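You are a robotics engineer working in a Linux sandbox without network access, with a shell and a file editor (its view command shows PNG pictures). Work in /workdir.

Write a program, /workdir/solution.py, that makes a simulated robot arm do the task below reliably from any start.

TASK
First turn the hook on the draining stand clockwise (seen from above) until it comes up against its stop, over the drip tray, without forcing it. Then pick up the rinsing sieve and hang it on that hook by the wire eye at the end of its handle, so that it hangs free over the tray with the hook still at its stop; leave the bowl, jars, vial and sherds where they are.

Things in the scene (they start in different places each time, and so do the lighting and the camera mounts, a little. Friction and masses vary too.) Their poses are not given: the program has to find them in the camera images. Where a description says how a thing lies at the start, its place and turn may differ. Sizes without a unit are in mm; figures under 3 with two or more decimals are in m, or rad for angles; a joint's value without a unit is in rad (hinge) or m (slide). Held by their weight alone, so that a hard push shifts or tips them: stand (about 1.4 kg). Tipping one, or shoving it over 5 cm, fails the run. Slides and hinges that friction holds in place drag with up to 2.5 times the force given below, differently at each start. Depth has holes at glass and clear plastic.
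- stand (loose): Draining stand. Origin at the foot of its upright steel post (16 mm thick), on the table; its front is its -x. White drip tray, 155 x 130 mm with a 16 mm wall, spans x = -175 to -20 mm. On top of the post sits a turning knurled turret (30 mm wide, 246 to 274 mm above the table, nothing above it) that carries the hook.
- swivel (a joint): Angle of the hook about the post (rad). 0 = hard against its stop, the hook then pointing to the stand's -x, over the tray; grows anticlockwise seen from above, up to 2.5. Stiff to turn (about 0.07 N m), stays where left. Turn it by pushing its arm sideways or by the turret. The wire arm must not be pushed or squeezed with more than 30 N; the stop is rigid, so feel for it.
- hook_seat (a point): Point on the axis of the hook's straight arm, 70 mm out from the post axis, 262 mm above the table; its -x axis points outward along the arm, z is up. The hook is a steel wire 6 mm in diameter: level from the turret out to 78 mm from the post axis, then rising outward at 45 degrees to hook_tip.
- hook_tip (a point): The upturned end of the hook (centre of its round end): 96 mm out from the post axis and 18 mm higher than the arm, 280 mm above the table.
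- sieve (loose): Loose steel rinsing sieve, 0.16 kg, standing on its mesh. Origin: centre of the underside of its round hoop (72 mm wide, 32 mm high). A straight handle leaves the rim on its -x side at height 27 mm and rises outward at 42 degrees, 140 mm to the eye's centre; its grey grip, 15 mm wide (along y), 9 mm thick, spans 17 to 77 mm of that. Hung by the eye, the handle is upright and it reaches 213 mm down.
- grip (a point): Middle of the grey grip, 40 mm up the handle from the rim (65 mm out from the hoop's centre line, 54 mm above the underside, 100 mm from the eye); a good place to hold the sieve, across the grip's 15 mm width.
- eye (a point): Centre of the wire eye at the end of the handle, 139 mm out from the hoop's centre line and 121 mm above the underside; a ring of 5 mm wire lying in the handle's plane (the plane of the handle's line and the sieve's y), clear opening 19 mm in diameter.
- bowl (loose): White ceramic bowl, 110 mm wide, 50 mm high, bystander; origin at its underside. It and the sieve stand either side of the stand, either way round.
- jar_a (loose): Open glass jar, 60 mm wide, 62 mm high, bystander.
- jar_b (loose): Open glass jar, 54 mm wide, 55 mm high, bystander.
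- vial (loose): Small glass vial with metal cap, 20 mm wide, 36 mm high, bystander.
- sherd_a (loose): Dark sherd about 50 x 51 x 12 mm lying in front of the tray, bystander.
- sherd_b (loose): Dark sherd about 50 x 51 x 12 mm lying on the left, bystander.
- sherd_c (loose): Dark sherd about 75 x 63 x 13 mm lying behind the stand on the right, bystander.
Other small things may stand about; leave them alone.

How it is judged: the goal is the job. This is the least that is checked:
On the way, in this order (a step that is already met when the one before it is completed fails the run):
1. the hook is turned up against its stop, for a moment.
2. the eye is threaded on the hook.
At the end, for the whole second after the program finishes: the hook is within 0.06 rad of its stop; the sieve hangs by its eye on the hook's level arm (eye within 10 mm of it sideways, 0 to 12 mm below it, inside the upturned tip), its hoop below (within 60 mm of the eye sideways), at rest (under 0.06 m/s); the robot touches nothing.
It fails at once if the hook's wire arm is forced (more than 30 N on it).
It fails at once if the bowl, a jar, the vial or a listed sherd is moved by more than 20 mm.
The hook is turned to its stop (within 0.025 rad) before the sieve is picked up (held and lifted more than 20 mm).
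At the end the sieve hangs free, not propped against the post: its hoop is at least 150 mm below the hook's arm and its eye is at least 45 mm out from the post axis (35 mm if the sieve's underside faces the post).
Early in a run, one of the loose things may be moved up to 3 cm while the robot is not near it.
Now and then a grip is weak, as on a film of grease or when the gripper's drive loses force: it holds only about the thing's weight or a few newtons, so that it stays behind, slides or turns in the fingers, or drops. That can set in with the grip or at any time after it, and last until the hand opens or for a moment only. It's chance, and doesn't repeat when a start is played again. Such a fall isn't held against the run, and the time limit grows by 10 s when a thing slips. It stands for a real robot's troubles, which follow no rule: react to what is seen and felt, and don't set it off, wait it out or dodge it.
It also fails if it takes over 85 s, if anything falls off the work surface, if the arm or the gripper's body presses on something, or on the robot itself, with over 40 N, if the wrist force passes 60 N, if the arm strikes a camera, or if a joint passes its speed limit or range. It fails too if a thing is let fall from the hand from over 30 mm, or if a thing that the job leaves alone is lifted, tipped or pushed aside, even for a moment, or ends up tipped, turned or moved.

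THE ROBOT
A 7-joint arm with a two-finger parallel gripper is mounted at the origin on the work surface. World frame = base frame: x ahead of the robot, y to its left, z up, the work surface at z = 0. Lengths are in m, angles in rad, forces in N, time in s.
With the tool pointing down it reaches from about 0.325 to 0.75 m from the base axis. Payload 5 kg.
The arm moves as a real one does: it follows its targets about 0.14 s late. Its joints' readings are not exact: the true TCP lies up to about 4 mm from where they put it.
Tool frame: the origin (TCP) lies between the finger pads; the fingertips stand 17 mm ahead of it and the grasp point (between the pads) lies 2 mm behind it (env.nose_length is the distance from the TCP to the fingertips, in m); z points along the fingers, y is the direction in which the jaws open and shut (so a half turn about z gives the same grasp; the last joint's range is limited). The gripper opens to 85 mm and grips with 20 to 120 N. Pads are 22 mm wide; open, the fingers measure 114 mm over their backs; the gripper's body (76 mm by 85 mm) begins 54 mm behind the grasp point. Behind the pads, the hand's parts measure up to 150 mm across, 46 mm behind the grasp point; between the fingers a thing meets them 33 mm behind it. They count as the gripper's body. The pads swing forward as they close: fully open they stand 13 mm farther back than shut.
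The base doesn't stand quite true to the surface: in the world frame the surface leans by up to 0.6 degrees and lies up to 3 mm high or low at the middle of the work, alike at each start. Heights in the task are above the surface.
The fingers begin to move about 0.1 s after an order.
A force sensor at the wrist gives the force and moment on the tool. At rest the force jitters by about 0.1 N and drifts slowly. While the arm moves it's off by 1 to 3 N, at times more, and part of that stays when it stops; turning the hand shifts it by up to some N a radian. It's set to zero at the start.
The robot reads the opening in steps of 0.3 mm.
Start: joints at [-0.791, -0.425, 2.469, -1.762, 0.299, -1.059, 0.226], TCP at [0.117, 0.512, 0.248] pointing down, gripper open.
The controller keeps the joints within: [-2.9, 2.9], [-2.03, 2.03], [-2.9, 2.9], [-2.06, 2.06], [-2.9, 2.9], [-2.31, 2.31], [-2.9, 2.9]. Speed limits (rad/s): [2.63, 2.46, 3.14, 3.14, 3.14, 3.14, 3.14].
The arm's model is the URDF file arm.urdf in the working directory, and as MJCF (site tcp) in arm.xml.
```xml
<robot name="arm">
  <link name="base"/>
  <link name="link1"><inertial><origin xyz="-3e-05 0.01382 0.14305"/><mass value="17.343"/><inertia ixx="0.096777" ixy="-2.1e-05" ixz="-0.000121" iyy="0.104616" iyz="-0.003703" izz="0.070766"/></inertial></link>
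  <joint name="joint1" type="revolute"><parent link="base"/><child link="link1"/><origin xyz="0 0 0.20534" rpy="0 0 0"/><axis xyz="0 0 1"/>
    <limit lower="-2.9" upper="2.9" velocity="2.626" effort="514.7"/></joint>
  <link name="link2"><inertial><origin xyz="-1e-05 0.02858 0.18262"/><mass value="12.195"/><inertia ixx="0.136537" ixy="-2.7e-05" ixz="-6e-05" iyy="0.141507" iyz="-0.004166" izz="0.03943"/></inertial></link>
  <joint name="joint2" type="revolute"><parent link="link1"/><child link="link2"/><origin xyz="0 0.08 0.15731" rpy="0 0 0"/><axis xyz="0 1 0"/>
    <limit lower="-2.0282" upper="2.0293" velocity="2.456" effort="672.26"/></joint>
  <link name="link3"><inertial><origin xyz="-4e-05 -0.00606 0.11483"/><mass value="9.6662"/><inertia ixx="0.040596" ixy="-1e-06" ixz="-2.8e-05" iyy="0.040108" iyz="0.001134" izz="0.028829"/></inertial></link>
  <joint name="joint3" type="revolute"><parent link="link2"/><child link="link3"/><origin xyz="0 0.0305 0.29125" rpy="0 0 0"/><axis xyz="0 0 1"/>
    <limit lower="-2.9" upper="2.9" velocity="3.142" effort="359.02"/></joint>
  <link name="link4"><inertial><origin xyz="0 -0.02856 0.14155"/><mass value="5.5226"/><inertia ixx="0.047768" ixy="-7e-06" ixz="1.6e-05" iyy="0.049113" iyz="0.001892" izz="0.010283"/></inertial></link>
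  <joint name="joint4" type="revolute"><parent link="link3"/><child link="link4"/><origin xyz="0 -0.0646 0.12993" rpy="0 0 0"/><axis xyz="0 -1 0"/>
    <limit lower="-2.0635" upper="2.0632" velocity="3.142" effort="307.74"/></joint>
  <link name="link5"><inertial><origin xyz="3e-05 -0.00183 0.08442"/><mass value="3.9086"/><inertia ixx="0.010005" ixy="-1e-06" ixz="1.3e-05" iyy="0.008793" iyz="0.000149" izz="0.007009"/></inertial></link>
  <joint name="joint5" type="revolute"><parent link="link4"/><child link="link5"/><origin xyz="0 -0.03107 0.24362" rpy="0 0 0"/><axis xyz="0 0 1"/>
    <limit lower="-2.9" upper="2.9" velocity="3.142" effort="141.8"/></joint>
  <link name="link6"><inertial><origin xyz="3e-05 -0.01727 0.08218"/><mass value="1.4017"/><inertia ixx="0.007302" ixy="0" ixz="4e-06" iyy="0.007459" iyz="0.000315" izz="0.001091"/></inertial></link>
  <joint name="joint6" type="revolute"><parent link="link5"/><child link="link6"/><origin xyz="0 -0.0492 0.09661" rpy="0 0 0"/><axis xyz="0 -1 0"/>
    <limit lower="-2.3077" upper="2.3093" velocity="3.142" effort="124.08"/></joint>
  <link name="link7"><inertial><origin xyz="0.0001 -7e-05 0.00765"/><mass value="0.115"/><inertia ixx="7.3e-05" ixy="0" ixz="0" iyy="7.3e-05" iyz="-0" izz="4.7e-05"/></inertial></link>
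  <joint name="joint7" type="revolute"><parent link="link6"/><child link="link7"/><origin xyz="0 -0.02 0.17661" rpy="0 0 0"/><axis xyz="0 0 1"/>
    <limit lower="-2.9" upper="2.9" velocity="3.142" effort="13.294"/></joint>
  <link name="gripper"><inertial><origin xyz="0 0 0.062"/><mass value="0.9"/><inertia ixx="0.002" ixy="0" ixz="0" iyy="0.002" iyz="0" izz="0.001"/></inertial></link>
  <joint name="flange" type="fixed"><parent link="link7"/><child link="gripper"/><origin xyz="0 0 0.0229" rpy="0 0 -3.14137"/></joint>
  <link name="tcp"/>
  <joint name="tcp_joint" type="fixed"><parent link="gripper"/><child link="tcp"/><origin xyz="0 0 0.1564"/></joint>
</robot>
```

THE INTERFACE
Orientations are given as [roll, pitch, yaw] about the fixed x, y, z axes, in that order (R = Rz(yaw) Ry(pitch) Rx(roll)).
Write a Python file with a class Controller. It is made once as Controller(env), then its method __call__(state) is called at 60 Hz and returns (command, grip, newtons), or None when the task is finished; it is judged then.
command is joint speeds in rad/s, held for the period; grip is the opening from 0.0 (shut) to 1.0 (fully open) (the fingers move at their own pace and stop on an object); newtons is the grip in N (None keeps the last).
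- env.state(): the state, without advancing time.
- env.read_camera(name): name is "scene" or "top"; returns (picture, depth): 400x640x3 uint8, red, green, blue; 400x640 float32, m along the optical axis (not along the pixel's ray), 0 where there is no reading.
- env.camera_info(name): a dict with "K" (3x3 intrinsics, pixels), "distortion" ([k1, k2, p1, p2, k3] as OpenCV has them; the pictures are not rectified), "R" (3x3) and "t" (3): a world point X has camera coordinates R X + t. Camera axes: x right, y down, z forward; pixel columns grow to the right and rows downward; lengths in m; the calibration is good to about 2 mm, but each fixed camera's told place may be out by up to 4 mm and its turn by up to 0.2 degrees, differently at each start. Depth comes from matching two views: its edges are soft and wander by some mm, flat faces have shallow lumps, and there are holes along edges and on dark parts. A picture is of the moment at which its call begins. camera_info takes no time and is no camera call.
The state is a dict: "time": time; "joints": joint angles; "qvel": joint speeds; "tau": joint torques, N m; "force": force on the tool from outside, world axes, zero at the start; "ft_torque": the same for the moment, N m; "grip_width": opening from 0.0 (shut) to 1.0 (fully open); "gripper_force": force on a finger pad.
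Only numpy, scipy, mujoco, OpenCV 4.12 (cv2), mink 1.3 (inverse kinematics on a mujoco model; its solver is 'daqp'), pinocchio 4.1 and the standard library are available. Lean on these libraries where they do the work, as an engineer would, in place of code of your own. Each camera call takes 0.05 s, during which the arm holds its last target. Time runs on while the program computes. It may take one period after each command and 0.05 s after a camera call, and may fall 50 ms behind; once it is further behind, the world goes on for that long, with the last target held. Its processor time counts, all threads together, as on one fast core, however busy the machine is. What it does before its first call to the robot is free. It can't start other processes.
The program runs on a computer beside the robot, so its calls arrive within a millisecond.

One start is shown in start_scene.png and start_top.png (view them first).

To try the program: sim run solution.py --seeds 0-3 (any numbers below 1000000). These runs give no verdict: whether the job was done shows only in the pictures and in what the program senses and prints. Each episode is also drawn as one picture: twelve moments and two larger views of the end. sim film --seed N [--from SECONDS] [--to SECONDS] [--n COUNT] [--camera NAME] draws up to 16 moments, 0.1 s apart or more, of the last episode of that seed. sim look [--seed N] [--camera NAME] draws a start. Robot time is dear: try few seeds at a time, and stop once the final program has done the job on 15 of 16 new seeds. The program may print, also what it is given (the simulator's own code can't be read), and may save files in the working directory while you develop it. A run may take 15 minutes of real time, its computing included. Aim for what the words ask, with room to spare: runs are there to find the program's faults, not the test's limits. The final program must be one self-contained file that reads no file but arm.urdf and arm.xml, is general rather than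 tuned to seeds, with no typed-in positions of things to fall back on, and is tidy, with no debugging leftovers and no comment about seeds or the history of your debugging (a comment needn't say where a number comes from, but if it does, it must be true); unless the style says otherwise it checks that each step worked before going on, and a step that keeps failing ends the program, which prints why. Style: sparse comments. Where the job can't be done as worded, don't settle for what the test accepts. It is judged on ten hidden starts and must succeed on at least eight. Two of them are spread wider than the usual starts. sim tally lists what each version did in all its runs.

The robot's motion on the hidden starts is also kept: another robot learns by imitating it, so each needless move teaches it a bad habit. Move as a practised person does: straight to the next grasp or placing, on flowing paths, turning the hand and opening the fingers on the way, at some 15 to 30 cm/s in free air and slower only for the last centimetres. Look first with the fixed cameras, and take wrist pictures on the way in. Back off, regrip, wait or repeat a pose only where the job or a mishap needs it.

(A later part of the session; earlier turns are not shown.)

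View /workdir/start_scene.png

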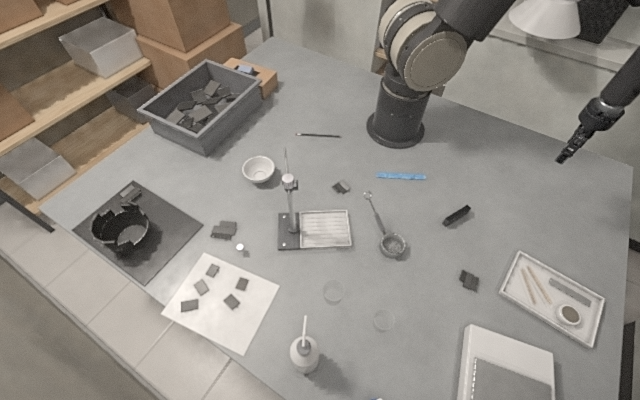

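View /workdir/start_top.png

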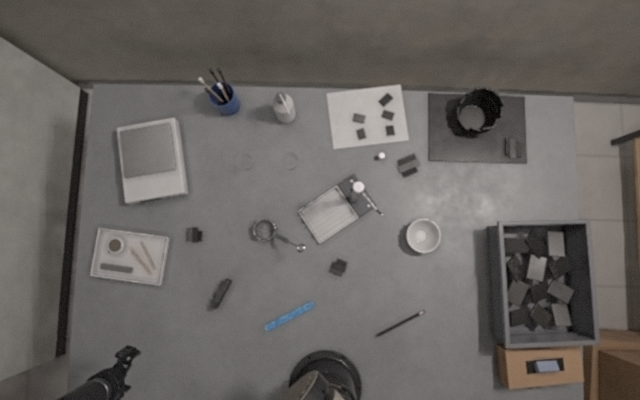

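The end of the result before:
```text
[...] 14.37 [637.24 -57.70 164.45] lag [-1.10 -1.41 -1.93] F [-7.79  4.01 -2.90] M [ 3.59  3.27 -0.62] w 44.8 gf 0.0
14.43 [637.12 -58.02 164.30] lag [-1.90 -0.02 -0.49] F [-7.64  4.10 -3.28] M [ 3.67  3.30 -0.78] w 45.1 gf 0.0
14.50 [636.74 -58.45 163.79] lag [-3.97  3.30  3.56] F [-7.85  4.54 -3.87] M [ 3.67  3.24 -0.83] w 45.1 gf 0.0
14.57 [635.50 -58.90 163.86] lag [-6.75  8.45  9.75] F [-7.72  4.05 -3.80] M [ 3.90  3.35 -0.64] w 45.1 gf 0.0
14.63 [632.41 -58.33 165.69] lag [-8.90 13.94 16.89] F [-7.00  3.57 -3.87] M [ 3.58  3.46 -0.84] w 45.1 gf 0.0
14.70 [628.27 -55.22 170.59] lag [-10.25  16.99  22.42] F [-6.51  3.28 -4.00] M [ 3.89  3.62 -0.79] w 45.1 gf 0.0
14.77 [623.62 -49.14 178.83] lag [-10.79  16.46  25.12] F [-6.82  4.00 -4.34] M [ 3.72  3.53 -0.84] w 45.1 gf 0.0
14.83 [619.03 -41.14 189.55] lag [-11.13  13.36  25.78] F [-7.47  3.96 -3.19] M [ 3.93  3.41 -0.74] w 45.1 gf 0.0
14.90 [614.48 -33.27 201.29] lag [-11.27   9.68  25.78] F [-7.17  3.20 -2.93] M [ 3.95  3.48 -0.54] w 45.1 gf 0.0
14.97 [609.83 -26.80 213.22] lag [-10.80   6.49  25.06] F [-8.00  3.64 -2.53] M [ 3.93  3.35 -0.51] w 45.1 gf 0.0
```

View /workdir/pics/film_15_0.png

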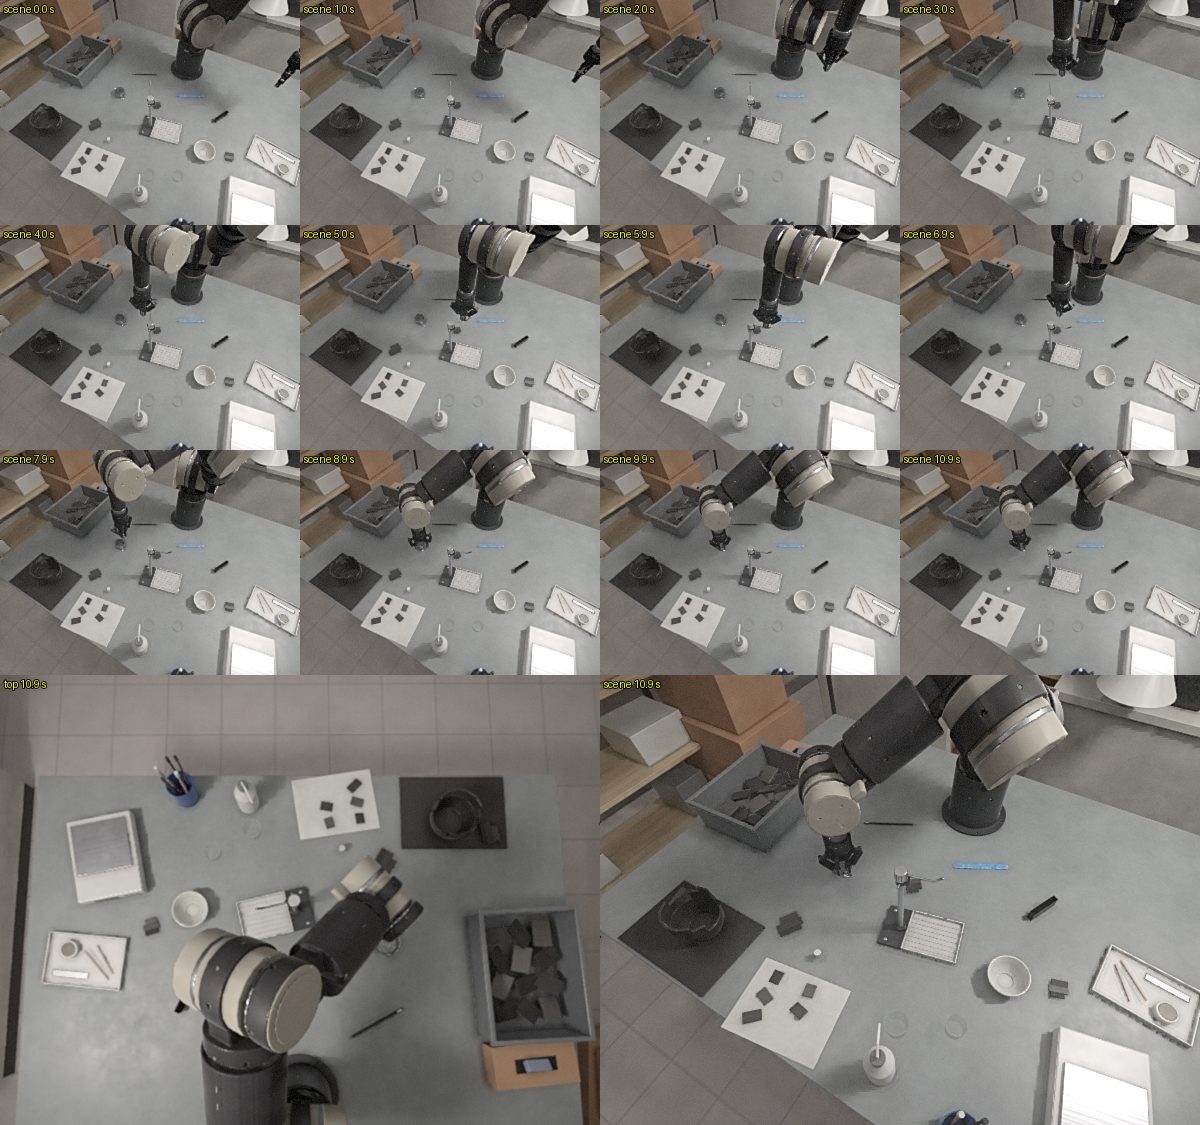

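```bash
cd /workdir; cat > idn.py <<'E'
import pickle,sys,numpy as np
from scipy.optimize import least_squares
from scipy import signal
np.set_printoptions(precision=3,suppress=True,linewidth=220)
L=pickle.load(open('logs/L54266.p','rb'))['log']
t=np.array([s['time'] for s in L]); q=np.array([s['joints'] for s in L]); g=np.array([s['target'] for s in L])
T=np.arange(t[0],t[-1],1/240)
for j in range(7):
    idx=np.searchsorted(t,T,side='right')-1
    prev=np.r_[g[0,j],g[:-1,j]]; u=prev[idx]+(g[idx,j]-prev[idx])*np.clip((T-t[idx])*60,0,1)-g[0,j]
    def f(p):
        d,w,z,b=p; ud=np.interp(T-d,T,u)
        num,den=signal.bilinear([b*w*w,w*w],[1,2*z*w,w*w],240)
        return np.interp(t,T,signal.lfilter(num,den,ud))+g[0,j]-q[:,j]
    r=least_squares(f,[.05,15,.7,0.]); print(j,r.x,'rms mrad',1e3*r.fun.std(),'pure delay',1e3*(np.interp(t-.14,T,u)+g[0,j]-q[:,j]).std())
E
python3 idn.py
cat > nud.py <<'E'
import pickle,sys,numpy as np,cv2
for n in sys.argv[1:]:
    L=pickle.load(open(f'logs/{n}.p','rb')); S=[s for s in L['shots'] if s[0]=='scene'][:3]
    print([s[1]['time'] for s in S])
    cv2.imwrite('pics/n_%s.png'%n,np.hstack([np.dstack([S[0][2][0][...,1],s[2][0][...,1],s[2][0][...,1]]) for s in S[1:]]))
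cv2.imwrite('pics/n.png',np.vstack([cv2.imread('pics/n_%s.png'%n) for n in sys.argv[1:]]))
E
python3 nud.py L54266 L95854
```

View /workdir/pics/n.png

```text
0 [ 0.054 13.872  0.57   0.002] rms mrad 1.3080501771142699 pure delay 1.7603619358811102
1 [ 0.061 12.582  0.465  0.   ] rms mrad 1.836274150617375 pure delay 3.105179773452361
2 [ 0.04  17.454  0.811 -0.001] rms mrad 0.7028784177091196 pure delay 2.2629508523689026
3 [-0.018 17.651  0.995 -0.044] rms mrad 0.649728620193276 pure delay 2.4892347631248875
4 [-0.019 18.836  1.089 -0.043] rms mrad 0.6307235875915852 pure delay 1.6625936521099094
5 [ 0.062 14.992  1.014  0.058] rms mrad 0.9109540048987793 pure delay 2.6226857393363314
6 [ 0.046 15.442  0.992  0.038] rms mrad 0.30676717547028964 pure delay 3.7928970088437506
[0.05, 3.0667, 7.6]
[0.075, 2.5583, 7.6583]
```

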